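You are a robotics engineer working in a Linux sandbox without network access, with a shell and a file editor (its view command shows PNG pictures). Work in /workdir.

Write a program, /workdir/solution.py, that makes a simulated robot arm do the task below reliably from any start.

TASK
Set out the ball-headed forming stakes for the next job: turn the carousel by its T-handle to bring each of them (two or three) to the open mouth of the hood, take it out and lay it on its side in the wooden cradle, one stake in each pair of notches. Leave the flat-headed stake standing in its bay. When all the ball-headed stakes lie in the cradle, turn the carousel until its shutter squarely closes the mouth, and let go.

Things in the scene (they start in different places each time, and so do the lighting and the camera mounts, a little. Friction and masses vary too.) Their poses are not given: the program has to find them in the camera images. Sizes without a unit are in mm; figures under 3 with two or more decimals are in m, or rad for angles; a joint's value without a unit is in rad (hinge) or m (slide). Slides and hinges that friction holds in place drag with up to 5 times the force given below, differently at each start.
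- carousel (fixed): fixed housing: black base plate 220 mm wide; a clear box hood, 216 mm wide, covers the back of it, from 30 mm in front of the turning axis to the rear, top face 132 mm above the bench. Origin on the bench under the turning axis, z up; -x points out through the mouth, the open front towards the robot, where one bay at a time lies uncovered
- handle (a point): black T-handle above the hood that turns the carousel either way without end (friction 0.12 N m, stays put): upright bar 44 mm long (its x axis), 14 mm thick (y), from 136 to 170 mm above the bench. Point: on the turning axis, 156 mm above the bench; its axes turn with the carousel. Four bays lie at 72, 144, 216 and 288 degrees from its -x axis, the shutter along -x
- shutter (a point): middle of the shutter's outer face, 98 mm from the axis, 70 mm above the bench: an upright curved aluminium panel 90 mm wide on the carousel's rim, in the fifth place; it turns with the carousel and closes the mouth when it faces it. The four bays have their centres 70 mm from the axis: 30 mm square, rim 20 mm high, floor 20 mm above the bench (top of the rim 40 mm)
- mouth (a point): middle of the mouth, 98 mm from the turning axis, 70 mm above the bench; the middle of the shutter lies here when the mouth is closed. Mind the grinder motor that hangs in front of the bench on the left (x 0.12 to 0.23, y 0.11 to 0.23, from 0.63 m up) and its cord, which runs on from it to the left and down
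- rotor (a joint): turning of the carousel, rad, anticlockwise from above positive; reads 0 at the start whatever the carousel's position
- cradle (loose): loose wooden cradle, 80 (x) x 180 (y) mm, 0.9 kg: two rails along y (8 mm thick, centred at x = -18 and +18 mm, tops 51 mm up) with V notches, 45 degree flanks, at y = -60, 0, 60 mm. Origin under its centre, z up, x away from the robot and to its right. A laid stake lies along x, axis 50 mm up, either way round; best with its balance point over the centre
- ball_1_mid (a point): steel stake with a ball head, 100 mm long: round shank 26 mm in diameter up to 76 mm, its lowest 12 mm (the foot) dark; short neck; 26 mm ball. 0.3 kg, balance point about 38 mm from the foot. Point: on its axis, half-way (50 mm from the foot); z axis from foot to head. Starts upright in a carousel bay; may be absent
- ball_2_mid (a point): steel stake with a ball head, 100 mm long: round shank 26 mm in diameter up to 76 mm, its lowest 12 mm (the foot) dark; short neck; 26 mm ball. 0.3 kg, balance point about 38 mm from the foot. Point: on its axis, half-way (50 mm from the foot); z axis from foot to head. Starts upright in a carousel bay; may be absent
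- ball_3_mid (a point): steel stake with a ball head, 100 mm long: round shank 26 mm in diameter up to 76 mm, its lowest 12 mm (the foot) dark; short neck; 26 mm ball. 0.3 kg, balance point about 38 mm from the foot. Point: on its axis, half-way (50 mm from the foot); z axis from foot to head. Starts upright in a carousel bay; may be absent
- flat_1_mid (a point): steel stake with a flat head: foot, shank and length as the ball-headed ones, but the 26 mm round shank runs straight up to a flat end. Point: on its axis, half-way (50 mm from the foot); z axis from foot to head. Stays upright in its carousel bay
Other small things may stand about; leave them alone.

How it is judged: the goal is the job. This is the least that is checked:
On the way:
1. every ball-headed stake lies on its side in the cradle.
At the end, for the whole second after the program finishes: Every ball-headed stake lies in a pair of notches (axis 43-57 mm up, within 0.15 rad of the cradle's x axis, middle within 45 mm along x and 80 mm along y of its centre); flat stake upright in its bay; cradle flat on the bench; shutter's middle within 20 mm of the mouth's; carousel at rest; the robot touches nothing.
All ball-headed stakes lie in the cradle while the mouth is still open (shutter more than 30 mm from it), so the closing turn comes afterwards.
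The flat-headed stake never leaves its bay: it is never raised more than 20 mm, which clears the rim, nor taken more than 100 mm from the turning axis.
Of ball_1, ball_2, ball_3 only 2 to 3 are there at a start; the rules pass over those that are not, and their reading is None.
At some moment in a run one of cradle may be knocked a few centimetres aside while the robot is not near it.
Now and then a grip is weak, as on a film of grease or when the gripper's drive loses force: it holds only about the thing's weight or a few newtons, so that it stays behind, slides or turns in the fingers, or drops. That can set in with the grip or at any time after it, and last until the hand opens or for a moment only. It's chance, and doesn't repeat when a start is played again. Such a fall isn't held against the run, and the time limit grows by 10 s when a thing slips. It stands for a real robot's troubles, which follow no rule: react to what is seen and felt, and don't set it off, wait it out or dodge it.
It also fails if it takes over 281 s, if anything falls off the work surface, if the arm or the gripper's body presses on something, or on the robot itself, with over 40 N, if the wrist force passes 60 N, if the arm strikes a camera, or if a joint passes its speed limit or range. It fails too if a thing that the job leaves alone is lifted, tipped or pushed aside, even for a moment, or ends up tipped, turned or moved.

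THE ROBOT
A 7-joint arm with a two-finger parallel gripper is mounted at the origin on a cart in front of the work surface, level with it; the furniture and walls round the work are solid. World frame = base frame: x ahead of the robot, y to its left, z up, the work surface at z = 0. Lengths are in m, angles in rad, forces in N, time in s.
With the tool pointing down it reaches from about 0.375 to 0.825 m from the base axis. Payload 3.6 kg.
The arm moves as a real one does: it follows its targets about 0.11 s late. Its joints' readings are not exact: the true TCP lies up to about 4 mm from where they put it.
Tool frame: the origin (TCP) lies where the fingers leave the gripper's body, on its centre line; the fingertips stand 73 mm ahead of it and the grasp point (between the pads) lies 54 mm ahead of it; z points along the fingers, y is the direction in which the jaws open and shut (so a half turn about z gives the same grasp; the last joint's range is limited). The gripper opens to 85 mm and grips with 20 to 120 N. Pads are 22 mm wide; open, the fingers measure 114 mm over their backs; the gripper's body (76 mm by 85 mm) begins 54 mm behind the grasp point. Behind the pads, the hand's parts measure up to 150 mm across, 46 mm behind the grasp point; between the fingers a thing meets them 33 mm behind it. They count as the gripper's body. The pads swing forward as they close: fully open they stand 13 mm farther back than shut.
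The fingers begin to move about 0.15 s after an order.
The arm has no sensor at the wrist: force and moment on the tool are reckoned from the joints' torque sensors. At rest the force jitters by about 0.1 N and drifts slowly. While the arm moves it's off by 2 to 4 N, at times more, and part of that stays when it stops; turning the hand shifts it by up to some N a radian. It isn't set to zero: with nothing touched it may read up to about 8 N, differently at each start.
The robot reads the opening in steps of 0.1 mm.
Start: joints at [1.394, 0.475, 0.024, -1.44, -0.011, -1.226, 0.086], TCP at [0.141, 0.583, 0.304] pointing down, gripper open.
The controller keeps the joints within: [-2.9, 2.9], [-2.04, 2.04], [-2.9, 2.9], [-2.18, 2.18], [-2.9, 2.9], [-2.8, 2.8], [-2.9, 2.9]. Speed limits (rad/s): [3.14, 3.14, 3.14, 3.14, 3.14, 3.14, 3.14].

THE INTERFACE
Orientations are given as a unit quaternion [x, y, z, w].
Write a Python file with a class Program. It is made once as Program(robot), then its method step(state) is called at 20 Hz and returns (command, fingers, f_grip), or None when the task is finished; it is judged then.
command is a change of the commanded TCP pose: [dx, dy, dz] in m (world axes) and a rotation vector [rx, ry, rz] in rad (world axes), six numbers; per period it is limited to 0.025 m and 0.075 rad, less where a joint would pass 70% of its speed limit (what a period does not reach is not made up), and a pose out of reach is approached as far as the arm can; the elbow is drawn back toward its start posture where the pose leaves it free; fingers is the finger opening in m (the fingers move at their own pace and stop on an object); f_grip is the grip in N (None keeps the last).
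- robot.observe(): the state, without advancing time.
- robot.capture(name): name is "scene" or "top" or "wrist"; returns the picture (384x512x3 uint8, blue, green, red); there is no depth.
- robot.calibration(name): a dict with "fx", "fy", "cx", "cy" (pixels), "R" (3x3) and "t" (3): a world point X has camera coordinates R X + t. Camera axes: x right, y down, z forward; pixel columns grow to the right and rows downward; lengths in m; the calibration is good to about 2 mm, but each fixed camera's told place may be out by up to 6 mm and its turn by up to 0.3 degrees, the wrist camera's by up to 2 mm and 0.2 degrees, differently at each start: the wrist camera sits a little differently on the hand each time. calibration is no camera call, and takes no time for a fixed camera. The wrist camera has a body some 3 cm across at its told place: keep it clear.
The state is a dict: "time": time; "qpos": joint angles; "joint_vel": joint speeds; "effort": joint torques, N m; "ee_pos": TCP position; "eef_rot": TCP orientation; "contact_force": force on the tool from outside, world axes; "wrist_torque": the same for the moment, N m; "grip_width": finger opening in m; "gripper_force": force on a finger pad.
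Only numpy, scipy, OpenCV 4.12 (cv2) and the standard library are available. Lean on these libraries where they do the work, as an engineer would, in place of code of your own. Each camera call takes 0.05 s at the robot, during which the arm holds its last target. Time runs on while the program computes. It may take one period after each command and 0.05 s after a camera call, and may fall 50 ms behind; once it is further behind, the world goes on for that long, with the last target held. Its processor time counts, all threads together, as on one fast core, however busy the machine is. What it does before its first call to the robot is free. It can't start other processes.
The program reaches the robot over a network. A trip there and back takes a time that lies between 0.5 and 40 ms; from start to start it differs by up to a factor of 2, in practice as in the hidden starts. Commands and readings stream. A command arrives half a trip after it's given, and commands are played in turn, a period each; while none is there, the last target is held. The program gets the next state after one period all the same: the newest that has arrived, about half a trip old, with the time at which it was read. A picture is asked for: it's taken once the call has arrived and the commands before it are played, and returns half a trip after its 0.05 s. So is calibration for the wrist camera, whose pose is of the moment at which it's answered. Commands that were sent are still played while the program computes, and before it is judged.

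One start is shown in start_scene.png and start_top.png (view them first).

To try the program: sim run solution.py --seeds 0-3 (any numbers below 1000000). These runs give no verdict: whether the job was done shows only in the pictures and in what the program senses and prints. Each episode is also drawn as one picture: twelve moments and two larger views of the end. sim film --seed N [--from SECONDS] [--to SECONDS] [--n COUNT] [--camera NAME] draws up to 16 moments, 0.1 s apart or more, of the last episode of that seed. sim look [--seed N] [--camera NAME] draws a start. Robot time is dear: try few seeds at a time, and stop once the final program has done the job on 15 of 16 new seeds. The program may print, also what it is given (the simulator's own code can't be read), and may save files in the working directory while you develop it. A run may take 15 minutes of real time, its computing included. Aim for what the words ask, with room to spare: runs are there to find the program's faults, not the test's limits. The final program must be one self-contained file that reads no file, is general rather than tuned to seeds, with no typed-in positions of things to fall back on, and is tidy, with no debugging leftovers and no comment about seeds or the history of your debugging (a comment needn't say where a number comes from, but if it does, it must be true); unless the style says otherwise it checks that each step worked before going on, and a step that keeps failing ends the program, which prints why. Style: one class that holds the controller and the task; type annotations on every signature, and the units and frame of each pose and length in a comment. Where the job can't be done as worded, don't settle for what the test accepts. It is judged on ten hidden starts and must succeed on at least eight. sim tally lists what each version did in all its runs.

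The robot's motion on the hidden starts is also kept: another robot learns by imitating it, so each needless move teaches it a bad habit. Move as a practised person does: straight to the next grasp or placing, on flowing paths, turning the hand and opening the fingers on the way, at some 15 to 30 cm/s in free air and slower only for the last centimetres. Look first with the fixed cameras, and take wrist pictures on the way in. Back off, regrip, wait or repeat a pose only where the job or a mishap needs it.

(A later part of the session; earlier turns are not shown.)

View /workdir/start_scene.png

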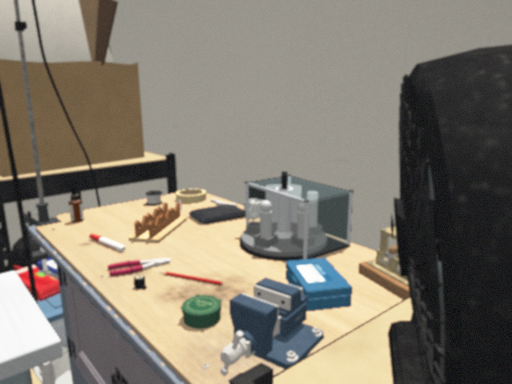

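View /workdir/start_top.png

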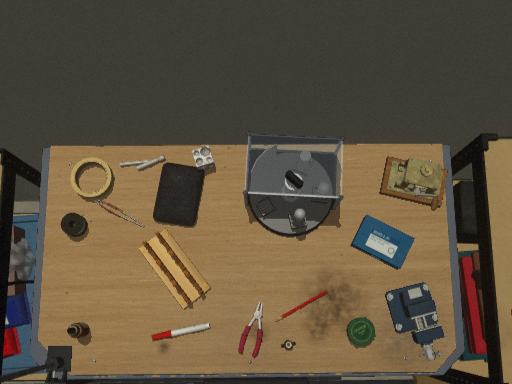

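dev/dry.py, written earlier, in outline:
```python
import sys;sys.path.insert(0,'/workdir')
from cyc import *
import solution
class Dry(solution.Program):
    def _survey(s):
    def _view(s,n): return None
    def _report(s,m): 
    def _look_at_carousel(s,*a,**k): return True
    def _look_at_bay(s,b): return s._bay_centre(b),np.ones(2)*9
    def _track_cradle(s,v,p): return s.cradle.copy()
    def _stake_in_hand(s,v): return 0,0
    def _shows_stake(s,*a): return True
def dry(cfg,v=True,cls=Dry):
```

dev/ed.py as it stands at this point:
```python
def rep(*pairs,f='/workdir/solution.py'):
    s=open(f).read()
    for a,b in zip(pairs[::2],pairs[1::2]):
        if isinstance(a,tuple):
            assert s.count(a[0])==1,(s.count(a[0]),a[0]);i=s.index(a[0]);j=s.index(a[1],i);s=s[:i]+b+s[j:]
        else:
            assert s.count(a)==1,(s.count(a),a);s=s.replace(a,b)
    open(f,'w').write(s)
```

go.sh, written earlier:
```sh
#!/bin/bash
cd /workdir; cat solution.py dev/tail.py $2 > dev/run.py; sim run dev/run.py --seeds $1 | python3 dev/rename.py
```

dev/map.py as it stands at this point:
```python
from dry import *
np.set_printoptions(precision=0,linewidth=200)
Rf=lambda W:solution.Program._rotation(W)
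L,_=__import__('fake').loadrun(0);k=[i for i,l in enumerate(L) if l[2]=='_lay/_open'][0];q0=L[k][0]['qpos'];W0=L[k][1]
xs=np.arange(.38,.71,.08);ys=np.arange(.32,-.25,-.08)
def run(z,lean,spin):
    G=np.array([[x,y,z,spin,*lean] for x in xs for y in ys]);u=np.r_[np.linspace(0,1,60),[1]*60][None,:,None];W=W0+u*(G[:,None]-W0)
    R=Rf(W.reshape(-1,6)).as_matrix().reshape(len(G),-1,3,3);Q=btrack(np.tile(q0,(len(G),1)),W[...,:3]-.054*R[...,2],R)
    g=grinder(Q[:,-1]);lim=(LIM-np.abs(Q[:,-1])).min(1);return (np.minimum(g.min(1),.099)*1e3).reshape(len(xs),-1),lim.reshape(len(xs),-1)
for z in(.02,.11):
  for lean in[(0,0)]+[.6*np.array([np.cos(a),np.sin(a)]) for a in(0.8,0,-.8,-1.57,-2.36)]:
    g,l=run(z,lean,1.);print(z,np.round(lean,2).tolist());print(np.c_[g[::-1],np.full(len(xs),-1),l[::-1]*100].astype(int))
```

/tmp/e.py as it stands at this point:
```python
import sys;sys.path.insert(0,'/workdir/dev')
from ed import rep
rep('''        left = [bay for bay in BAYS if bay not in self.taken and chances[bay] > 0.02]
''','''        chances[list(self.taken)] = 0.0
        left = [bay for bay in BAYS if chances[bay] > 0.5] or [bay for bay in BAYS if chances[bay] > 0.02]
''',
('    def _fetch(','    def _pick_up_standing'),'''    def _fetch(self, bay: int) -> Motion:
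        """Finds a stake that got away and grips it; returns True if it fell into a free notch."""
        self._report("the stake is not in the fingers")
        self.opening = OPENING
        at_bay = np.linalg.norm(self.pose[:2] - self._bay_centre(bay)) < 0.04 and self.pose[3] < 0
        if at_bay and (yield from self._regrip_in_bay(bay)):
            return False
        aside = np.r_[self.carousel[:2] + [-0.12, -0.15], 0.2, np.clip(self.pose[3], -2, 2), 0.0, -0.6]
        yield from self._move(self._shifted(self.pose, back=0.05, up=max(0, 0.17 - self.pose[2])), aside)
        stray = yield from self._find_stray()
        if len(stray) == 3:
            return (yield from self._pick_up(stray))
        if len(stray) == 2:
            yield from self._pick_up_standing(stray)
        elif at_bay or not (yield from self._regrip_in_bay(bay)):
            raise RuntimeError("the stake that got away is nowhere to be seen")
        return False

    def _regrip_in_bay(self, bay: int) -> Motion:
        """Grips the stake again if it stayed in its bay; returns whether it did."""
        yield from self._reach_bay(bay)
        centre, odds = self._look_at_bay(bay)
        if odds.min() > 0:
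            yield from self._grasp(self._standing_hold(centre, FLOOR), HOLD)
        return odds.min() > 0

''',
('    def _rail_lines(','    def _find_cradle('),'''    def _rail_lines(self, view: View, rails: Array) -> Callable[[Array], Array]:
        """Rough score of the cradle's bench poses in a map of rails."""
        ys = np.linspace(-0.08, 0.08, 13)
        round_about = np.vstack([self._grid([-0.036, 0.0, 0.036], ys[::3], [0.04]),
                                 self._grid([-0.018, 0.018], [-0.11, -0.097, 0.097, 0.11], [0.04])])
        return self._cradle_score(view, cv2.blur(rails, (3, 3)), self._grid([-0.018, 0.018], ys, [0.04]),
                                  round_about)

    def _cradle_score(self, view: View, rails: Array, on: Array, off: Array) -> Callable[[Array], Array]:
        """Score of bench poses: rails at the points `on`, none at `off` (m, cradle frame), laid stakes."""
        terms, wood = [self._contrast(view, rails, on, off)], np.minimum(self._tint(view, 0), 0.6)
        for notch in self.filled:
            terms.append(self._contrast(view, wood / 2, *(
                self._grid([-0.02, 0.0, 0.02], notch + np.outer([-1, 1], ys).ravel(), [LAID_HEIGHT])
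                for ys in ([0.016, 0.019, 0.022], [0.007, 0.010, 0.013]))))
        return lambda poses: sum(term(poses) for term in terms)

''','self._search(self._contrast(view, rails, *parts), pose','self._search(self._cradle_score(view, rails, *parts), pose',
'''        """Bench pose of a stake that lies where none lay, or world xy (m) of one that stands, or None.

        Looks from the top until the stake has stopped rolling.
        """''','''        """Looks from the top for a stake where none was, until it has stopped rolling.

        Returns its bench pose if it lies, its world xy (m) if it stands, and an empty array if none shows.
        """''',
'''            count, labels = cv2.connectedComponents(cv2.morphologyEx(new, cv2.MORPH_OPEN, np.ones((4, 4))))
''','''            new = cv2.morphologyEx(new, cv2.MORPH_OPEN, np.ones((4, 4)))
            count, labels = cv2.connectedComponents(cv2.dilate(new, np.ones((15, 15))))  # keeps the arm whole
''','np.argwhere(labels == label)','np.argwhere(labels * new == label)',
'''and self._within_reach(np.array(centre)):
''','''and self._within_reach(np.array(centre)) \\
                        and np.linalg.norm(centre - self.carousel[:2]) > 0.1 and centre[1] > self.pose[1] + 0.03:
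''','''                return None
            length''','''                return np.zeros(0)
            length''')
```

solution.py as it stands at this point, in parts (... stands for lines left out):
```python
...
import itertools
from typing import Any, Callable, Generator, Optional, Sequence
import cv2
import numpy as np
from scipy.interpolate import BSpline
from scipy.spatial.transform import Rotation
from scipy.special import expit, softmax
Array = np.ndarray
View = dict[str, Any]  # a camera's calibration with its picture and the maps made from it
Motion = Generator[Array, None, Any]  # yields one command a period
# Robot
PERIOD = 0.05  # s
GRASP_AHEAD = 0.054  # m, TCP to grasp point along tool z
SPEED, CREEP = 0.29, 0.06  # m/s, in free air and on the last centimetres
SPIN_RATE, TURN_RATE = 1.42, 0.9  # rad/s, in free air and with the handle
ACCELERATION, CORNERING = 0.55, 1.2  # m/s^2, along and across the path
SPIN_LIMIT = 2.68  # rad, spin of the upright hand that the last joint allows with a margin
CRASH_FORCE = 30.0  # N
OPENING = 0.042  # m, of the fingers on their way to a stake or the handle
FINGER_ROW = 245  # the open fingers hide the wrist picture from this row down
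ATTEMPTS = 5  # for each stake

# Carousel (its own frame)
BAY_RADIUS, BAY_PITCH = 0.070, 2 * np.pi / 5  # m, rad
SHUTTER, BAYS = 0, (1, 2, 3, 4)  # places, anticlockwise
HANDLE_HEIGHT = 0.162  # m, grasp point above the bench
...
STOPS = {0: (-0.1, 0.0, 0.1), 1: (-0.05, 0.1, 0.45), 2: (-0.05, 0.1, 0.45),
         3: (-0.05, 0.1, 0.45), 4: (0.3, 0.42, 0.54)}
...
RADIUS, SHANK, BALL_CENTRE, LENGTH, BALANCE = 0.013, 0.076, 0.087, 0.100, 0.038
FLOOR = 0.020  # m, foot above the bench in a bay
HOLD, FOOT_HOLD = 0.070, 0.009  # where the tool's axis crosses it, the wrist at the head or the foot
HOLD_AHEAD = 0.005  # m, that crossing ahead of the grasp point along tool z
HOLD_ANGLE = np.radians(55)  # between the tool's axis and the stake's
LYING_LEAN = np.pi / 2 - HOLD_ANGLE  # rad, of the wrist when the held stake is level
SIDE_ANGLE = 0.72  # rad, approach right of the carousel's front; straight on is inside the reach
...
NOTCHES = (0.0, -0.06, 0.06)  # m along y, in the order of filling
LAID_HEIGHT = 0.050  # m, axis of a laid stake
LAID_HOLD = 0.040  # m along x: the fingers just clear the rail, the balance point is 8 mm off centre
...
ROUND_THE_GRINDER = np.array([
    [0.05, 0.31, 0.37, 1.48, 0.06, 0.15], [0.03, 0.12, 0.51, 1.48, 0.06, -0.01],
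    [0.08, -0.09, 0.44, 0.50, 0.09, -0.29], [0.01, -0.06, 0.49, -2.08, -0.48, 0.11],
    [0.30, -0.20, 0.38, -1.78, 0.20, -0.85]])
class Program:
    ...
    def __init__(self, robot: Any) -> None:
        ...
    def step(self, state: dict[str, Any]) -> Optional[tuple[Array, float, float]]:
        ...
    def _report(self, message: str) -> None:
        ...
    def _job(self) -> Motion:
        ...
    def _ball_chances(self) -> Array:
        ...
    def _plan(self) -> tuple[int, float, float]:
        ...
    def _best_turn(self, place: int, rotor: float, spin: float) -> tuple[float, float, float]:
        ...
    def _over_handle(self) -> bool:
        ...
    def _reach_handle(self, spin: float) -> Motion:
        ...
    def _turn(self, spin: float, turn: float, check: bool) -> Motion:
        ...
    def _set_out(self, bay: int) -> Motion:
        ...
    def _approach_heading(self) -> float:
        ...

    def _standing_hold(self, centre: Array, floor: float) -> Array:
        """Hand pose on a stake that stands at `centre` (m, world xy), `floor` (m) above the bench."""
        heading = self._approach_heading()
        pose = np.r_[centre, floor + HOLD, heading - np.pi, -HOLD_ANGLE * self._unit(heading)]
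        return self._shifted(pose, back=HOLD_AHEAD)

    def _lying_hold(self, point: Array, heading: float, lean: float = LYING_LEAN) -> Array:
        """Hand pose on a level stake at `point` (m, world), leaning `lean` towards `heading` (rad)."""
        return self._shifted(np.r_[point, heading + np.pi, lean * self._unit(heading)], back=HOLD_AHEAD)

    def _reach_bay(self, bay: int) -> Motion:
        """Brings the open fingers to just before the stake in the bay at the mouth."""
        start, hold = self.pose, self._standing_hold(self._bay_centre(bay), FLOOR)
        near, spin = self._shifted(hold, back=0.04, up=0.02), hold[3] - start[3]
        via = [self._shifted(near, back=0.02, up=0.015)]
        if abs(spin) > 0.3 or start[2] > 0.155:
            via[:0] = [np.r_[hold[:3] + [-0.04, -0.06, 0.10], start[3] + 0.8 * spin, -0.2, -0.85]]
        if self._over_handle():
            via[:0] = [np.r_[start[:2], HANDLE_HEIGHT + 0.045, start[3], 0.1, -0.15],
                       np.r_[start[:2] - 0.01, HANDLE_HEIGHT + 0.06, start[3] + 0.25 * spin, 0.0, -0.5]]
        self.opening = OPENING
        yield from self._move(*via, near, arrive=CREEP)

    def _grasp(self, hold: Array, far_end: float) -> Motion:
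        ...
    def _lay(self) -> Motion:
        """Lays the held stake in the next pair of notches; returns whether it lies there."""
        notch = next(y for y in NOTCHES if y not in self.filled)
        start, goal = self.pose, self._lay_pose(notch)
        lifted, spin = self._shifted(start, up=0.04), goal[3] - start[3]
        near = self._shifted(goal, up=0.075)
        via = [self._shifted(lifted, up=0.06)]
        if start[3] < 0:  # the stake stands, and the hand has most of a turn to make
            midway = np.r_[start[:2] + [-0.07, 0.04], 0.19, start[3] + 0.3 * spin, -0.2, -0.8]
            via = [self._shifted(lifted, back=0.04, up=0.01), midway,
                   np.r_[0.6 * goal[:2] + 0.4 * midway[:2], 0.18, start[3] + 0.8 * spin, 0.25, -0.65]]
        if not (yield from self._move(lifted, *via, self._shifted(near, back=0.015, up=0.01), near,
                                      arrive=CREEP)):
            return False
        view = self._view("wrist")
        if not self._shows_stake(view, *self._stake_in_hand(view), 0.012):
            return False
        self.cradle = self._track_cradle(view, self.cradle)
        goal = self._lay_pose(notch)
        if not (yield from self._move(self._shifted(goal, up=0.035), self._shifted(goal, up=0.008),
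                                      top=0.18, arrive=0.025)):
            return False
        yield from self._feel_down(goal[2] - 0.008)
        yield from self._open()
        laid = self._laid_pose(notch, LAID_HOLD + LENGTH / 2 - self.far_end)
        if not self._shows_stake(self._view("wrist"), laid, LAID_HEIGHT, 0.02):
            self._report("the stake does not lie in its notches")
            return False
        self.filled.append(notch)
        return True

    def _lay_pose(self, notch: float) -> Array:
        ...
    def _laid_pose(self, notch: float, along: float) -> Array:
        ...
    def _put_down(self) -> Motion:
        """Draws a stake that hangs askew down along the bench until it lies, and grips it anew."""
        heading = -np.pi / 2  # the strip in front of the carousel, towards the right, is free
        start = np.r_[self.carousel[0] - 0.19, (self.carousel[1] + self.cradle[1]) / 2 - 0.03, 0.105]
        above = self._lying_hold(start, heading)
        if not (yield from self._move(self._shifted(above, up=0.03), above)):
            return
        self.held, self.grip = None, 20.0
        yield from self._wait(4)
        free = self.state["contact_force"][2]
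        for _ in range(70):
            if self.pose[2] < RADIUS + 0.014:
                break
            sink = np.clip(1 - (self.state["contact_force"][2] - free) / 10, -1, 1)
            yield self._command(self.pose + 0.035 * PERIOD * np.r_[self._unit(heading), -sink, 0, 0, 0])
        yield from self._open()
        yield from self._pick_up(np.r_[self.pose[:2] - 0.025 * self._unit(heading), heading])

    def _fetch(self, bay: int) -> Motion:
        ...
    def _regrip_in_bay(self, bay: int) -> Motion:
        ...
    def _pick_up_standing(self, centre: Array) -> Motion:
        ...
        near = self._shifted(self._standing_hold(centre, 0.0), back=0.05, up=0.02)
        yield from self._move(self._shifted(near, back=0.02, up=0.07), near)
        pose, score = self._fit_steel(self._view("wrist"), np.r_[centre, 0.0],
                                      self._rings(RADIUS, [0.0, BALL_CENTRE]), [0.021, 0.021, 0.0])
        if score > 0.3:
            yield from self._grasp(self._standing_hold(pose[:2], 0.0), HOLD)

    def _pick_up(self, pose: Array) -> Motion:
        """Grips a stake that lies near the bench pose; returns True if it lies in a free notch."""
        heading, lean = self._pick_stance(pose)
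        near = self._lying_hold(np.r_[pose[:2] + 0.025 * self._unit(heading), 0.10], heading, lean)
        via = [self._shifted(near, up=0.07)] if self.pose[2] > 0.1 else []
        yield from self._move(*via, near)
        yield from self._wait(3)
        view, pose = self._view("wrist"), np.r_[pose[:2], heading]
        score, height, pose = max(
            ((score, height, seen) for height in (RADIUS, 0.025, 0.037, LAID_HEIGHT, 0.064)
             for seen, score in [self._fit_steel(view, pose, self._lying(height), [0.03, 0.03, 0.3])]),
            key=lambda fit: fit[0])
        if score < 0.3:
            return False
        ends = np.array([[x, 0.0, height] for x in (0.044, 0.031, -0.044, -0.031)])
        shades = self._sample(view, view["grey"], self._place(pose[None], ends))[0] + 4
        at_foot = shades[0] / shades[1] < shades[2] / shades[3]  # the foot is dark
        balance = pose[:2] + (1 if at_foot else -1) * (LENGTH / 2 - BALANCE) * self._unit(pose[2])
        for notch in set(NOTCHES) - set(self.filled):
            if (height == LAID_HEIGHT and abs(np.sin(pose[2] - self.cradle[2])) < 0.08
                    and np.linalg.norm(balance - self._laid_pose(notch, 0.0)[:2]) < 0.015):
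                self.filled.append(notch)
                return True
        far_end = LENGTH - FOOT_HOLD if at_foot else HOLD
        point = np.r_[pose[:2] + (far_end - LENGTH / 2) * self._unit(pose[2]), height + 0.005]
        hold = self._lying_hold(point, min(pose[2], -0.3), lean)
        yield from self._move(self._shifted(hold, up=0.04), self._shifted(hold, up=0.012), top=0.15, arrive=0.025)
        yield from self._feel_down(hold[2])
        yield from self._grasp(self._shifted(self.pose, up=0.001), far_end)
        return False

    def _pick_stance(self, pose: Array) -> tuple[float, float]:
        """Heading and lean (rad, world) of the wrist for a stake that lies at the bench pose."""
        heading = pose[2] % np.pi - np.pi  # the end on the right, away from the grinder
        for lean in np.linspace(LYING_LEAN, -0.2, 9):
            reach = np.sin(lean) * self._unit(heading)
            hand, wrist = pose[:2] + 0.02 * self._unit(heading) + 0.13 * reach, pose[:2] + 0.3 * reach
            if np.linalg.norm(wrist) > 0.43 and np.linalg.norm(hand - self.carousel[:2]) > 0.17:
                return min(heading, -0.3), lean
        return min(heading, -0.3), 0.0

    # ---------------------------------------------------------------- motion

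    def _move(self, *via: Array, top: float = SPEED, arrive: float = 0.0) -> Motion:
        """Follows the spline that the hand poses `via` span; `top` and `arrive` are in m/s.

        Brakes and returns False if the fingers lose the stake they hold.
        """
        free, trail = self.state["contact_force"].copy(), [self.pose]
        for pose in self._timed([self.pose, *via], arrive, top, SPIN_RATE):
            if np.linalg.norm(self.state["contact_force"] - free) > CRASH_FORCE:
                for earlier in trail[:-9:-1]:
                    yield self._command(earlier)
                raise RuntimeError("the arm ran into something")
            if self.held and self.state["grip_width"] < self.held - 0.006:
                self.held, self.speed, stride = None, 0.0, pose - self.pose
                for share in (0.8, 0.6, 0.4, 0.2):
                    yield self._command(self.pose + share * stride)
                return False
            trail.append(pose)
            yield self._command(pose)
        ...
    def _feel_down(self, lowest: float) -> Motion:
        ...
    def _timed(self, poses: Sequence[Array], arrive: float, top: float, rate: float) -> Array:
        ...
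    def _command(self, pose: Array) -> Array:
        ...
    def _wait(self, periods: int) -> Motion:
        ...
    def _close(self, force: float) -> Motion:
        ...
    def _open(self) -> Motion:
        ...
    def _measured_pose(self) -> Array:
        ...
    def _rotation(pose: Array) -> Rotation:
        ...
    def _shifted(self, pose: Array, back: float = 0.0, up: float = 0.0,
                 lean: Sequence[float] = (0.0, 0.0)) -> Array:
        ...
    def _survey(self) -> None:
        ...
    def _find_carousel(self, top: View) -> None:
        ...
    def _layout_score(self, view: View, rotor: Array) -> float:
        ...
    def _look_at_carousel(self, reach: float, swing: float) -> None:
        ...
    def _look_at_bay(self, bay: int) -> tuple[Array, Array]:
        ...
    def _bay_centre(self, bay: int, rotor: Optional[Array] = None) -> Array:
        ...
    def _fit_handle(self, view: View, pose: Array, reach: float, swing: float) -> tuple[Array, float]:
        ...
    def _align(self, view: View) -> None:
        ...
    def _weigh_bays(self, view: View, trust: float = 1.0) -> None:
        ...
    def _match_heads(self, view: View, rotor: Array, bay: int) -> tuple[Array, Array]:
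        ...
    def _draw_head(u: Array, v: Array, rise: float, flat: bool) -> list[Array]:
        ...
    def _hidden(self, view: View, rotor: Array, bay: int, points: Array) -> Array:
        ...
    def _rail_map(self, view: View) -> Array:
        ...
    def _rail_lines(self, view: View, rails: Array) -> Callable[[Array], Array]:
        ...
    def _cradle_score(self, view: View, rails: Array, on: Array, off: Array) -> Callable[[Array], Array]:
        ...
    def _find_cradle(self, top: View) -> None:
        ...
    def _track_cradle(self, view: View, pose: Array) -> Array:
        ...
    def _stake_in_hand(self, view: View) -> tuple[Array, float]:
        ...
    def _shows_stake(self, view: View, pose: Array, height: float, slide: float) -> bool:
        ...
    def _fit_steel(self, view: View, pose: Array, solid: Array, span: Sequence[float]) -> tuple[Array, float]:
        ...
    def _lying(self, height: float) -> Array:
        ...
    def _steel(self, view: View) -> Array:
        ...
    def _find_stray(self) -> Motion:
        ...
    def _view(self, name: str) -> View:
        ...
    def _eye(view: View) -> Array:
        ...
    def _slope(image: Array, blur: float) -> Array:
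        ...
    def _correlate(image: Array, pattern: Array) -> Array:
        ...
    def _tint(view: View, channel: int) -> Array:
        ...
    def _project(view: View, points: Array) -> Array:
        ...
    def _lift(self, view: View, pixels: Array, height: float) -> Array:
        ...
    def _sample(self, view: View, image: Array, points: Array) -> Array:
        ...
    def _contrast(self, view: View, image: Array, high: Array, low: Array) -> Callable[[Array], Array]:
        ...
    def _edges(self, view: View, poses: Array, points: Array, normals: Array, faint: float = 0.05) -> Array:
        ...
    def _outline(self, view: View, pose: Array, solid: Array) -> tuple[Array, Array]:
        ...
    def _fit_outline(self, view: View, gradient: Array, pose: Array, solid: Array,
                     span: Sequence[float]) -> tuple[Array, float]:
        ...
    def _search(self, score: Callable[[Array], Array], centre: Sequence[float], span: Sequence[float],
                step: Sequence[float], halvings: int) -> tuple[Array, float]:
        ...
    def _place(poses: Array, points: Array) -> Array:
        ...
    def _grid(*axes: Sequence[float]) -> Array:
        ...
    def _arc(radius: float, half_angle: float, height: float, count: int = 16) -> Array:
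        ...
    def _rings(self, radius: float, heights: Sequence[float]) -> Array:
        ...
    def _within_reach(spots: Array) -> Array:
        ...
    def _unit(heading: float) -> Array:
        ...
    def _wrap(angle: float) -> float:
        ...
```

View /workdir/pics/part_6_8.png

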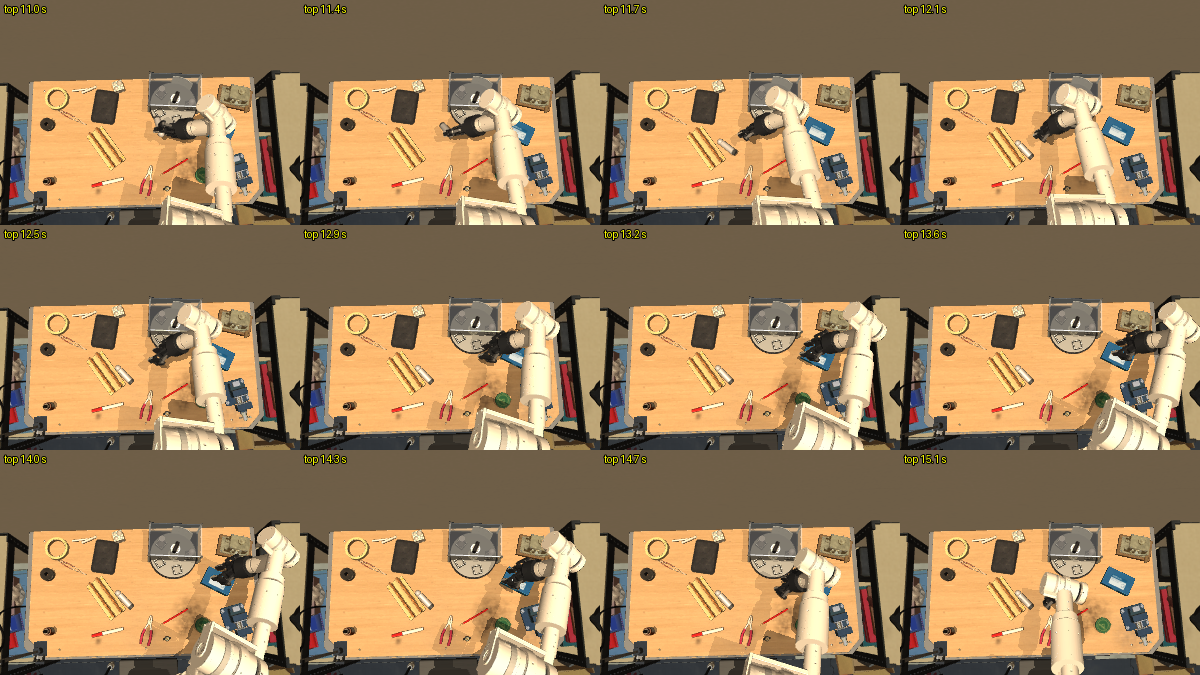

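```bash
cd /workdir && export OMP_NUM_THREADS=1; cat > dev/map.py <<'E'
from dry import *
np.set_printoptions(precision=0,linewidth=200)
Rf=lambda W:solution.Program._rotation(W)
L,_=__import__('fake').loadrun(0);k=[i for i,l in enumerate(L) if l[2]=='_lay/_open'][0];q0=L[k][0]['qpos'];W0=L[k][1]
xs=np.arange(.42,.67,.06);ys=np.arange(.2,-.17,-.06);print(ys.round(2).tolist())
def run(z,lean,spin):
    G=np.array([[x,y,z,spin,*lean] for x in xs for y in ys]);u=np.r_[np.linspace(0,1,50),[1]*60][None,:,None];W=W0+u*(G[:,None]-W0)
    R=Rf(W.reshape(-1,6)).as_matrix().reshape(len(G),-1,3,3);Q=btrack(np.tile(q0,(len(G),1)),W[...,:3]-.054*R[...,2],R)
    g=np.minimum(grinder(Q[:,-1]),.099)*1e3;lim=(LIM-np.abs(Q[:,-1])).min(1);return [a.reshape(len(xs),-1)[::-1] for a in(g[:,0],g[:,1],lim*100)]
for lean in[(0,0),(0,-.2),(.6,0),(.6,-.2),(.3,-.2),(-.2,-.3),(-.4,-.45),(-.3,-.2),(.45,.4),(.58,.2)]:
    g=run(.02,lean,1.);print(lean);b=np.full(len(xs),-100);print(np.c_[g[0],b,g[1],b,g[2]].astype(int))
E
python3 dev/map.py | sed 's/-100/  | /g'
```

```text
[0.2, 0.14, 0.08, 0.02, -0.04, -0.1, -0.16]
(0, 0)
[[  57   56   63   75   90   99   99   |     4    0    5    2   21   34   50   |    82   77   73   72   72   74   78]
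 [  19   14   20   38   56   74   91   |    -1    7    5    2   12   33   47   |    63   58   55   53   54   56   59]
 [   0    0    0    7   22   43   63   |     3   -1    0    4    6   27   46   |    46   41   38   37   37   39   43]
 [   0    0    0    0    0   17   39   |     0    6    8    0    3   23   44   |    31   26   22   21   21   23   27]
 [   0    0    0    0    0    0   19   |     3    0   -2   -3    1   21   45   |    17   11    8    6    6    9   13]]
(0, -0.2)
[[  55   62   73   86   99   99   99   |     2   -3   15   30   45   58   71   |    77   74   72   72   74   78   84]
 [  11   25   40   55   70   92   99   |     6    0   11   26   43   59   70   |    59   55   54   54   56   60   65]
 [   0    0    3   21   39   63   96   |     3    5    2   24   41   57   71   |    42   39   37   37   39   43   49]
 [   0    0    0    0   14   40   77   |     5    0   -4   19   40   58   73   |    27   23   22   22   24   28   33]
 [   0    0    0    0    0   24   64   |    -1    0    0   15   38   58   75   |    12    8    7    7    9   13   19]]
(0.6, 0)
[[  99   99   99   99   99   99   99   |     5    4   10   21   32   45   53   |    78   82   84   84   84   82   79]
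 [  99   99   99   99   99   99   99   |     7   -3    9   19   31   42   54   |    93   96   97   97   97   96   93]
 [  99   99   99   99   99   99   99   |    -4    0    4   14   28   40   51   |    97   92   88   86   86   88   92]
 [  71   75   84   97   99   99   99   |     0    4   -2   11   23   37   49   |    76   71   68   66   66   68   72]
 [  28   35   48   65   83   99   99   |    11    0    5    2   19   33   49   |    58   53   49   48   48   50   53]]
(0.6, -0.2)
[[  99   99   99   99   99   99   99   |     5   15   26   38   49   57   66   |    82   84   85   85   83   80   76]
 [  99   99   99   99   99   99   99   |     2   15   26   36   48   59   66   |    96   97   98   98   97   94   91]
 [  99   99   99   99   99   99   99   |     3    9   22   35   46   58   67   |    92   88   86   87   88   92   98]
 [  77   85   96   99   99   99   99   |     0    4   19   30   45   55   68   |    72   68   66   66   68   72   77]
 [  39   51   66   81   97   99   99   |     0    0   12   28   41   55   66   |    54   50   48   48   50   53   59]]
(0.3, -0.2)
[[  99   99   99   99   99   99   99   |     1    8   23   36   47   59   68   |   104  104  103  103  105  103  100]
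 [  83   89   98   99   99   99   99   |     0    5   19   32   47   57   69   |    86   82   80   81   83   86   92]
 [  38   48   61   75   91   99   99   |     0    0   13   30   43   56   68   |    66   63   61   61   63   67   72]
 [   2   17   28   44   62   84   99   |     0   -2   11   23   41   55   67   |    49   45   44   44   46   49   55]
 [   0    0    0   15   35   57   89   |     6    3    4   19   37   53   68   |    33   29   28   28   29   33   39]]
(-0.2, -0.3)
[[  27   41   55   68   90   99   99   |     3    8   26   43   60   71   81   |    58   55   55   56   59   63   69]
 [   0    5   21   36   62   94   99   |     0    3   26   44   60   73   84   |    41   39   38   39   42   47   53]
 [   0    0    0   11   44   79   99   |     0    3   24   45   62   76   86   |    25   23   22   23   26   31   38]
 [   0    0    0    5   36   71   99   |    -3    4   26   48   66   79   90   |    10    8    7    9   12   17   24]
 [   0    0    0    8   37   70   99   |     0    6   20   48   69   83   93   |    -4   -6   -6   -4    0    4   12]]
(-0.4, -0.45)
[[  33   50   74   99   99   99   99   |    30   48   64   74   83   93   99   |    39   38   39   42   46   52   60]
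 [  22   50   72   96   99   99   99   |    43   60   71   80   87   96   99   |    21   21   23   27   31   37   45]
 [  35   80   77   90   99   99   99   |    58   78   78   83   91   99   99   |     1    3    9   13   17   24   31]
 [  21   86   28   74   99   99   99   |    58   89   59   81   92   99   99   |   -17  -19    0    1    5   11   19]
 [   2    0   11   53   99   99   99   |    45   -1   31   72   93   99   99   |   -34  -10  -11  -10   -6    0    8]]
(-0.3, -0.2)
[[   1   18   32   46   62   89   99   |     9    3   12   28   48   64   77   |    51   48   46   47   49   52   58]
 [   0    0    0   16   35   68   99   |     4    1    6   31   51   67   80   |    35   32   30   30   32   36   42]
 [   0    0    0    0   22   58   94   |     2    2    6   33   55   72   84   |    20   16   14   14   17   21   27]
 [   0    0    0    0   29   60   94   |     4   -2    6   38   63   78   90   |     5    0   -1    0    2    7   14]
 [   0    0    0   10   42   68   99   |    -2   -2    7   48   74   86   94   |    -8  -14  -17  -16  -11   -5    2]]
(0.45, 0.4)
[[  99   99   99   99   99   99   99   |     8   15    7    4    2    9   21   |    78   83   87   89   90   91   90]
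 [  99   99   99   99   99   99   99   |     2   -1   10    2    5    0   16   |    92   96   98   97   93   92   92]
 [  99   99   99   99   99   99   99   |    10   -1    4    4    1   -2    8   |    96   87   80   75   72   70   71]
 [  74   64   59   64   71   88   99   |    -2    7    0    4    0    4    1   |    76   68   61   56   53   51   52]
 [  39   31   21   25   40   56   71   |     2    2   11    0   10   -1   -1   |    59   51   44   39   35   34   34]]
(0.58, 0.2)
[[  99   99   99   99   99   99   99   |     2    0    7    6   17   27   41   |    74   79   82   84   84   84   82]
 [  99   99   99   99   99   99   99   |    14   11    2    0   14   25   36   |    90   93   95   97   97   96   95]
 [  99   99   99   99   99   99   99   |     7    3   -1    0    6   20   34   |   101   94   88   85   83   84   86]
 [  79   74   76   86   99   99   99   |    -2    8   -2    4    0   15   29   |    80   73   68   65   63   63   66]
 [  44   39   36   49   68   82   99   |     6    3    9   -4   -1    9   25   |    62   55   50   47   45   45   47]]
```

```bash
cd /workdir && export OMP_NUM_THREADS=1; cat > /tmp/e.py <<'E'
import sys;sys.path.insert(0,'/workdir/dev')
from ed import rep
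rep(('    def _lying_hold(','    def _reach_bay('),'''    def _lying_hold(self, point: Array, heading: float, tilt: float = LYING_LEAN, roll: float = 0.0) -> Array:
        """Hand pose on a level stake at `point` (m, world).

        The wrist leans by `tilt` towards the stake's end at `heading` and by `roll` to the left of it (rad).
        """
        lean = tilt * self._unit(heading) + roll * self._unit(heading + np.pi / 2)
        return self._shifted(np.r_[point, heading + np.pi, lean], back=HOLD_AHEAD)

''',
('    def _pick_up(self','    # ---------------------------------------------------------------- motion'),'''    def _pick_up(self, pose: Array) -> Motion:
        """Grips a stake that lies near the bench pose; returns True if it lies in a free notch."""
        yaw, *stance = self._pick_stance(pose)
        near = self._lying_hold(np.r_[pose[:2] + 0.025 * self._unit(yaw), 0.09], *stance)
        near[4:] += 0.6 * (CLEAR_LEAN - near[4:])
        via = [self._shifted(near, up=0.06)] if self.pose[2] > 0.1 else []
        self.opening = OPENING + 0.035 * abs(yaw - stance[0])
        yield from self._move(*via, near)
        yield from self._wait(2)
        view, fits = self._view("wrist"), []
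        for height in (RADIUS, 0.025, 0.037, LAID_HEIGHT, 0.064):
            seen, score = self._fit_steel(view, np.r_[pose[:2], yaw], self._lying(height), [0.027, 0.027, 0.2])
            fits.append((score, height, seen))
        score, height, pose = max(fits)
        if score < 0.3:
            return False
        ends = np.array([[x, 0.0, height] for x in (0.044, 0.031, -0.044, -0.031)])
        shades = self._sample(view, view["grey"], self._place(pose[None], ends))[0] + 4
        at_foot = shades[0] / shades[1] < shades[2] / shades[3]  # the foot is dark
        balance = pose[:2] + (1 if at_foot else -1) * (LENGTH / 2 - BALANCE) * self._unit(pose[2])
        for notch in set(NOTCHES) - set(self.filled):
            if (height == LAID_HEIGHT and abs(np.sin(pose[2] - self.cradle[2])) < 0.08
                    and np.linalg.norm(balance - self._laid_pose(notch, 0.0)[:2]) < 0.015):
                self.filled.append(notch)
                return True
        far_end = LENGTH - FOOT_HOLD if at_foot else HOLD
        point = np.r_[pose[:2] + (far_end - LENGTH / 2) * self._unit(pose[2]), height + 0.005]
        hold = self._lying_hold(point, *stance)
        yield from self._move(self._shifted(hold, up=0.035), self._shifted(hold, up=0.014), top=0.2, arrive=0.025)
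        yield from self._feel_down(hold[2])
        yield from self._grasp(self._shifted(self.pose, up=0.0015), far_end)
        if self.held and stance[1] < LYING_LEAN:
            yield from self._put_down()
        return False

    def _pick_stance(self, pose: Array) -> Array:
        """For a stake that lies at the bench pose: heading of the end to grip, and the hand's heading,
        tilt and roll (rad, as in `_lying_hold`), as near the usual grip as the surroundings allow."""
        ends = self._wrap(pose[2] + np.array([0.0, np.pi]) + 1.5) - 1.5
        end, skew, tilt, roll = self._grid(ends, np.linspace(-0.5, 0.5, 11), np.linspace(0, LYING_LEAN, 5),
                                           np.linspace(-0.3, 0.3, 7)).T
        lean = (tilt * self._unit(end + skew) + roll * self._unit(end + skew + np.pi / 2)).T
        point = pose[:2] + 0.03 * self._unit(end).T
        wrist = point + 0.29 * lean
        room = np.min([  # m
            np.linalg.norm(point + 0.15 * lean - self.carousel[:2], axis=1) - 0.16,  # hand to carousel
            np.linalg.norm(wrist, axis=1) - 0.42,  # wrist to the inner edge of the reach
            wrist[:, 0] - np.minimum(wrist[:, 1], 0.0) + 0.2 * (lean ** 2).sum(axis=1) - 0.62,  # elbow to motor
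            0.05 * (lean[:, 0] - lean[:, 1]) + 0.12 * np.maximum(lean[:, 0], 0) - wrist[:, 1] - 0.05,  # to its shaft
            -0.35 - end - skew], axis=0)  # rad left to the last joint
        best = np.argmax(np.minimum(room, 0.01) * 100 + 0.5 * (tilt == LYING_LEAN) - np.abs(skew) - np.abs(roll))
        if room[best] < -0.015:
            raise RuntimeError("the stake that got away lies where the hand cannot get at it")
        return np.array([end, end + skew, tilt, roll])[:, best]

''',
'''        if not (yield from self._move(self._shifted(above, up=0.03), above)):
''','''        clear = np.r_[self.pose[:2], max(self.pose[2], 0.09), self.pose[3], CLEAR_LEAN]
        if not (yield from self._move(self._shifted(self.pose, up=0.02), clear, above)):
''',
'''        via = [self._shifted(lifted, up=0.06)]
''','''        via = [np.r_[start[:2], 0.12, start[3], CLEAR_LEAN]]
''',
'''CRASH_FORCE =''','''CLEAR_LEAN = np.array([0.3, -0.6])  # rad, world: a lean of the wrist that keeps the elbow off the grinder
CRASH_FORCE =''')
E
python3 /tmp/e.py; cat > dev/dry2.py <<'E'
from dry import *
np.set_printoptions(precision=3,linewidth=200,suppress=True)
L,_=__import__('fake').loadrun(8);k=[i for i,l in enumerate(L) if l[2].startswith('_fetch')][0];q0=L[k][0]['qpos'];W0=L[k][1]
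class D2(Dry):
    def _job(s):
        s._survey();s.pose=W0.copy();s.stray=np.array(s.cfg[4]);s.st=[];s.taken={1,2,3}
        yield from s._fetch(1)
        yield from s._lay()
        yield from s._reach_handle(1.)
    def _find_stray(s):
        yield from s._wait(8);return s.stray
    def _pick_stance(s,p): r=super()._pick_stance(p);s.st.append(r);return r
    def _fit_steel(s,v,p,sol,sp): return p,1-abs(sol[:,2].mean()-.013)
    def _view(s,n): return {'grey':0}
    def _sample(s,*a): return np.array([[50,100,100,100.]]) if s.cfg[5] else np.array([[100,100,50,100.]])
    def _report(s,m): s.msg=m
def run(cfg,v=False):
    P=D2(None);P.cfg=cfg;W=[];ph=[];w=.01;ws=[]
    while 1:
        r=P.step(dict(time=len(W)/20,contact_force=np.zeros(3),grip_width=w,ee_pos=np.zeros(3)))
        if r is None:break
        g=P.job;nm=[]
        while g is not None and getattr(g,'gi_frame',None): nm.append(g.gi_code.co_name);g=g.gi_yieldfrom
        w+=np.clip(max(r[1],.026)-w,-.005,.005);W.append(P.pose.copy());ph.append('/'.join(n for n in nm[1:] if n not in('_move','_wait','_close','_open'))[-30:]);ws.append(w)
    if 'stopped' in P.msg: return None,P.st,''
    W=np.array(W);R=solution.Program._rotation(W).as_matrix();T=W[:,:3]-.054*R[:,:,2];Q=btrack(q0[None],T[None],R[None])[0];g=grinder(Q)
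    r,t=analyse(W,ph,ws,[-1.2566*3+.1]*len(W),[3]*len(W),np.r_[P.carousel[:2],P.hood_yaw],v,Q);lim=(LIM-np.abs(Q))
    return r,P.st,f"{ph[g[:,0].argmin()]} z{W[g[:,0].argmin(),2]:.2f} | {ph[g[:,1].argmin()]} z{W[g[:,1].argmin(),2]:.2f} | q{lim.min(0).argmin()+1}"
if __name__=='__main__':
  rng=np.random.default_rng(int(sys.argv[2]))
  for i in range(int(sys.argv[1])):
    car=[rng.uniform(.64,.685),rng.uniform(-.137,-.085),0];cr=[rng.uniform(.475,.5),rng.uniform(.15,.2),-.85]
    while 1:
        p=np.array([rng.uniform(.44,.62),rng.uniform(-.2,.2),rng.uniform(-1.57,1.57)]);d=rot(2,.85)[:2,:2]@(p[:2]-cr[:2])
        if np.linalg.norm(p[:2]-car[:2])>.14 and d[0]>.05:break
    r,st,txt=run((car,-.1,cr,'bbbf',p,rng.random()<.5))
    print(p.round(2),st[0].round(2) if st else '',len(st),r[[0,1,2,3,4,5,7]] if r is not None else 'GIVE UP',txt)
E
python3 dev/dry2.py 36 0
```

```text
[0.59 0.17 0.33] [-2.81 -2.31  0.61  0.3 ] 1 [0.026 0.046 0.041 0.041 0.088 0.051 0.295] _lay z0.10 | _reach_handle z0.20 | q4
[ 0.49 -0.03 -1.48] [-1.48 -1.48  0.61  0.  ] 1 [0.046 0.039 0.039 0.039 0.088 0.058 0.411] _lay z0.13 | _reach_handle z0.20 | q4
[0.62 0.19 0.58] [-2.56 -2.06  0.61  0.3 ] 1 [0.043 0.042 0.022 0.023 0.086 0.037 0.512] _reach_handle z0.18 | _reach_handle z0.20 | q4
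[ 0.53 -0.08 -0.04] [-3.19 -3.29  0.    0.2 ] 2 [0.019 0.037 0.028 0.058 0.086 0.06  0.258] _lay z0.13 | _reach_handle z0.05 | q4
[ 0.55 -0.06 -0.34] [-3.48 -3.48  0.    0.3 ] 2 [0.032 0.042 0.031 0.058 0.088 0.059 0.291] _fetch/_pick_up z0.05 | _reach_handle z0.05 | q4
[ 0.45 -0.07 -1.1 ] [-1.1  -1.1   0.61 -0.1 ] 1 [0.014 0.036 0.044 0.055 0.088 0.07  0.33 ] _lay z0.13 | _lay z0.05 | q7
[ 0.48 -0.16  0.25] [-2.89 -2.79  0.61  0.3 ] 1 [0.04  0.048 0.04  0.059 0.086 0.068 0.108] _reach_handle z0.17 | _reach_handle z0.06 | q4
[0.46 0.05 1.34] [-1.8  -1.8   0.61  0.  ] 1 [0.04  0.043 0.044 0.054 0.088 0.07  0.091] _lay z0.14 | _reach_handle z0.05 | q4
[ 0.62  0.18 -0.13] [-0.13 -0.43  0.61 -0.3 ] 1 [0.018 0.033 0.022 0.022 0.086 0.034 0.312] _lay z0.13 | _lay z0.12 | q7
[0.57 0.08 1.36] [-1.78 -1.98  0.61 -0.1 ] 1 [0.043 0.043 0.011 0.011 0.086 0.022 0.187] _reach_handle z0.18 | _reach_handle z0.20 | q4
[ 0.54 -0.02  1.35] [-1.79 -1.79  0.61  0.  ] 1 [0.05  0.039 0.033 0.043 0.088 0.049 0.352] _reach_handle z0.19 | _reach_handle z0.20 | q4
[ 0.45 -0.06 -0.22] [-0.22 -0.42  0.15 -0.1 ] 2 [ 0.013  0.036  0.04   0.058  0.086  0.068 -0.033] _lay z0.13 | _lay z0.05 | q7
[ 0.48 -0.15 -0.66] [-0.66 -0.76  0.61 -0.2 ] 1 [0.012 0.033 0.044 0.044 0.088 0.055 0.092] _lay z0.13 | _lay z0.05 | q7
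[ 0.55  0.14 -1.11] [-1.11 -1.51  0.61 -0.2 ] 1 [0.035 0.04  0.031 0.03  0.086 0.047 0.296] _lay z0.13 | _reach_handle z0.20 | q4
[ 0.45  0.06 -0.71] [-0.71 -0.71  0.61  0.  ] 1 [0.023 0.037 0.04  0.056 0.086 0.068 0.341] _lay z0.14 | _lay z0.05 | q7
[ 0.51 -0.03 -0.04] [-3.18 -2.88  0.    0.3 ] 2 [0.024 0.045 0.044 0.057 0.088 0.053 0.32 ] _fetch/_pick_up z0.05 | _reach_handle z0.05 | q4
[ 0.6   0.   -0.49] [-3.63 -3.53  0.    0.3 ] 2 [0.019 0.035 0.    0.032 0.088 0.002 0.258] _lay z0.13 | _fetch/_pick_up z0.04 | q4
[ 0.57  0.14 -0.79] [-0.79 -0.79  0.61  0.  ] 1 [0.024 0.034 0.03  0.03  0.086 0.036 0.511] _lay z0.13 | _lay z0.05 | q4
[0.6  0.02 0.25] [-2.9  -2.8   0.61  0.3 ] 1 [0.038 0.042 0.026 0.035 0.086 0.025 0.123] _reach_handle z0.18 | _reach_handle z0.20 | q4
[ 0.54 -0.2   0.86] [-2.29 -2.29  0.61  0.  ] 1 [0.03  0.041 0.033 0.033 0.086 0.049 0.356] _reach_handle z0.18 | _reach_handle z0.05 | q4
[0.48 0.03 0.32] [-2.82 -2.32  0.61  0.3 ] 1 [0.034 0.041 0.04  0.056 0.086 0.068 0.085] _lay z0.13 | _reach_handle z0.05 | q4
[ 0.51 -0.17  0.71] [-2.43 -2.43  0.61  0.  ] 1 [0.042 0.045 0.04  0.043 0.086 0.051 0.176] _reach_handle z0.19 | _reach_handle z0.20 | q4
[ 0.58  0.17 -1.17] [-1.17 -1.07  0.61  0.3 ] 1 [0.019 0.035 0.018 0.018 0.088 0.035 0.511] _lay z0.13 | _reach_handle z0.05 | q4
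[ 0.47  0.07 -0.57] [-0.57 -1.07  0.46 -0.3 ] 2 [0.024 0.036 0.04  0.042 0.086 0.064 0.179] _lay z0.14 | _reach_handle z0.20 | q4
[ 0.61  0.12 -0.06] [-0.06 -0.46  0.61  0.  ] 1 [0.029 0.035 0.009 0.009 0.086 0.027 0.377] _lay z0.13 | _lay z0.03 | q7
[ 0.62  0.11 -0.05] [-0.05 -0.45  0.61  0.  ] 1 [0.031 0.035 0.004 0.004 0.086 0.026 0.381] _lay z0.13 | _lay z0.03 | q7
[ 0.48 -0.06 -0.26] [-0.26 -0.36  0.   -0.3 ] 2 [ 0.023  0.036  0.044  0.058  0.088  0.07  -0.281] _lay z0.13 | _reach_handle z0.05 | q7
[0.59 0.19 1.08] [-2.06 -2.06  0.61  0.3 ] 1 [0.028 0.041 0.027 0.027 0.088 0.043 0.418] _reach_handle z0.18 | _reach_handle z0.05 | q4
[ 0.54 -0.16 -0.34] [-0.34 -0.44  0.61 -0.3 ] 1 [ 0.018  0.031  0.     0.     0.067  0.001 -0.064] _lay z0.13 | _lay z0.11 | q7
[0.59 0.16 0.26] [-2.88 -2.38  0.61  0.3 ] 1 [0.017 0.043 0.035 0.035 0.088 0.046 0.211] _lay z0.10 | _reach_handle z0.05 | q4
[ 0.47 -0.04  0.79] [-2.35 -2.35  0.61  0.2 ] 1 [0.044 0.043 0.044 0.054 0.088 0.07  0.086] _reach_handle z0.18 | _reach_handle z0.20 | q4
[ 0.44 -0.13  1.2 ] [-1.94 -1.94  0.61  0.  ] 1 [0.046 0.046 0.044 0.054 0.088 0.07  0.217] _lay z0.13 | _reach_handle z0.05 | q4
[0.57 0.09 0.46] [-2.68 -2.48  0.61  0.3 ] 1 [0.039 0.047 0.04  0.042 0.086 0.05  0.196] _lay z0.10 | _reach_handle z0.20 | q4
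[ 0.62  0.17 -1.09] [-1.09 -1.09  0.61  0.  ] 1 [0.029 0.04  0.009 0.012 0.088 0.024 0.511] _lay z0.13 | _reach_handle z0.05 | q4
[ 0.59  0.03 -0.07] [-0.07 -0.37  0.61  0.3 ] 1 [0.016 0.025 0.    0.    0.088 0.011 0.283] _lay z0.13 | _lay z0.03 | q7
[ 0.56  0.09 -1.31] [-1.31 -1.81  0.61 -0.2 ] 1 [0.042 0.046 0.008 0.008 0.088 0.032 0.191] _lay z0.13 | _reach_handle z0.05 | q4
```

```bash
cd /workdir && export OMP_NUM_THREADS=1; cat > /tmp/e.py <<'E'
import sys;sys.path.insert(0,'/workdir/dev')
from ed import rep
rep(('        wrist = point + 0.29 * lean','        best = np.argmax'),'''        hand, wrist = point + 0.15 * lean, point + 0.29 * lean
        post = self._place(np.r_[self.carousel[:2], self.hood_yaw], np.array([[-0.03, 0.108, 0.0]]))[0, :2]
        room = np.min([  # m, rough margins
            np.linalg.norm(hand - self.carousel[:2], axis=1) - 0.16,  # hand to carousel
            np.linalg.norm(hand - post, axis=1) - 0.075,  # hand to the hood's left corner
            np.linalg.norm(wrist, axis=1) - 0.42,  # wrist to the inner edge of the reach
            wrist[:, 0] - np.minimum(wrist[:, 1], 0) + 0.2 * (lean ** 2).sum(axis=1) - 0.62,  # elbow to motor
            lean @ [0.05, -0.05] + 0.12 * np.maximum(lean[:, 0], 0) - wrist[:, 1] - 0.05,  # arm to its shaft
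            np.arctan2(pose[1], pose[0]) - 0.45 - end - skew], axis=0)  # rad left to the last joint
''','via = [np.r_[start[:2], 0.12, start[3], CLEAR_LEAN]]','via = [np.r_[start[:2] - [0.02, 0.0], 0.15, start[3], CLEAR_LEAN]]')
E
python3 /tmp/e.py; python3 dev/dry2.py 70 1 > /tmp/o; grep -c GIVE /tmp/o; python3 - <<'E'
import re
for l in open('/tmp/o'):
    m=re.findall(r'\[([^\]]*)\]',l)
    if 'GIVE' in l or min(map(float,m[2].split()))<.008: print(l,end='')
E
dev/go.sh 8 dev/f2.py
```

```text
1
[ 0.57  0.04 -0.67]  0 GIVE UP 
[ 0.54 -0.   -0.24] [-3.38 -3.08  0.    0.3 ] 2 [0.016 0.039 0.    0.015 0.088 0.01  0.208] _fetch/_pick_up z0.05 | _reach_handle z0.05 | q4
[ 0.47 -0.01 -0.39] [-0.39 -0.49  0.15 -0.3 ] 2 [ 0.022  0.038  0.044  0.054  0.088  0.07  -0.086] _lay z0.14 | _reach_handle z0.05 | q7
[0.62 0.09 1.04] [-2.1  -1.9   0.61 -0.3 ] 1 [0.04  0.041 0.    0.    0.086 0.012 0.142] _reach_handle z0.19 | _reach_handle z0.20 | q4
seed 8: ran (57.34 s, 1.38 s of it while the program computed)
  peaks (forces smoothed over 0.04 s; joint_speed as a share of its limit): {'wrist_N': 17.91, 'joint_speed': 0.44}
  printed:
    /workdir/data/run_1799224871558641374.pkl
       cradle(-14,-7,0.03) [0.0_move] car(6,2,0.04) p[0, 0, 100, 100] [6.7_reach_bay] bay3(32,33|2mm) [7.9_grasp] [8.9_lay]
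    11.9 s: the stake is not in the fingers
       [11.9_fetch] steel(-3,1,0.01|0.80) steel(-1,4,0.03|0.63) steel(-13,6,0.08|0.44) steel(-19,14,-0.01|0.37) steel(4,19,0.01|0.33) [18.1_lay] steel(-2,2,-0.08|0.41) cradle(0,1,0.00) steel(-5,-2,0.08|0.90)
       [20.8_reach_handle] car(-3,-0,-0.04) p[0, 0, 100, 100] [23.3_turn] [26.5_reach_bay] bay4(31,33|5mm) [28.1_grasp] [29.1_lay]
    32.6 s: the stake is not in the fingers
       [32.6_fetch] steel(0,1,0.10|0.84) steel(1,3,0.11|0.69) steel(-0,4,0.12|0.53) steel(-1,8,0.09|0.37) steel(-2,10,0.09|0.38) [39.1_lay] steel(0,-8,0.11|0.70)
    40.2 s: the stake has shifted in the fingers
       [40.2_put_down] steel(-22,1,-0.04|0.84) steel(-22,3,-0.05|0.70) steel(-23,6,-0.04|0.53) steel(-22,11,-0.06|0.44) steel(-22,14,-0.08|0.41) [47.1_lay] steel(-4,0,-0.05|0.57) cradle(16,31,-0.00) steel(-0,-0,0.00|0.81)
       [49.7_reach_handle] car(-1,-2,-0.04) p[0, 0, 100, 100] [51.6_turn] car(-1,2,-0.01) p[0, 0, 100, 100]
    56.0 s: done: 2 stakes laid, the mouth is closed
seed 8 drawn, picture: /workdir/pics/film_29_8.png
1 run
```

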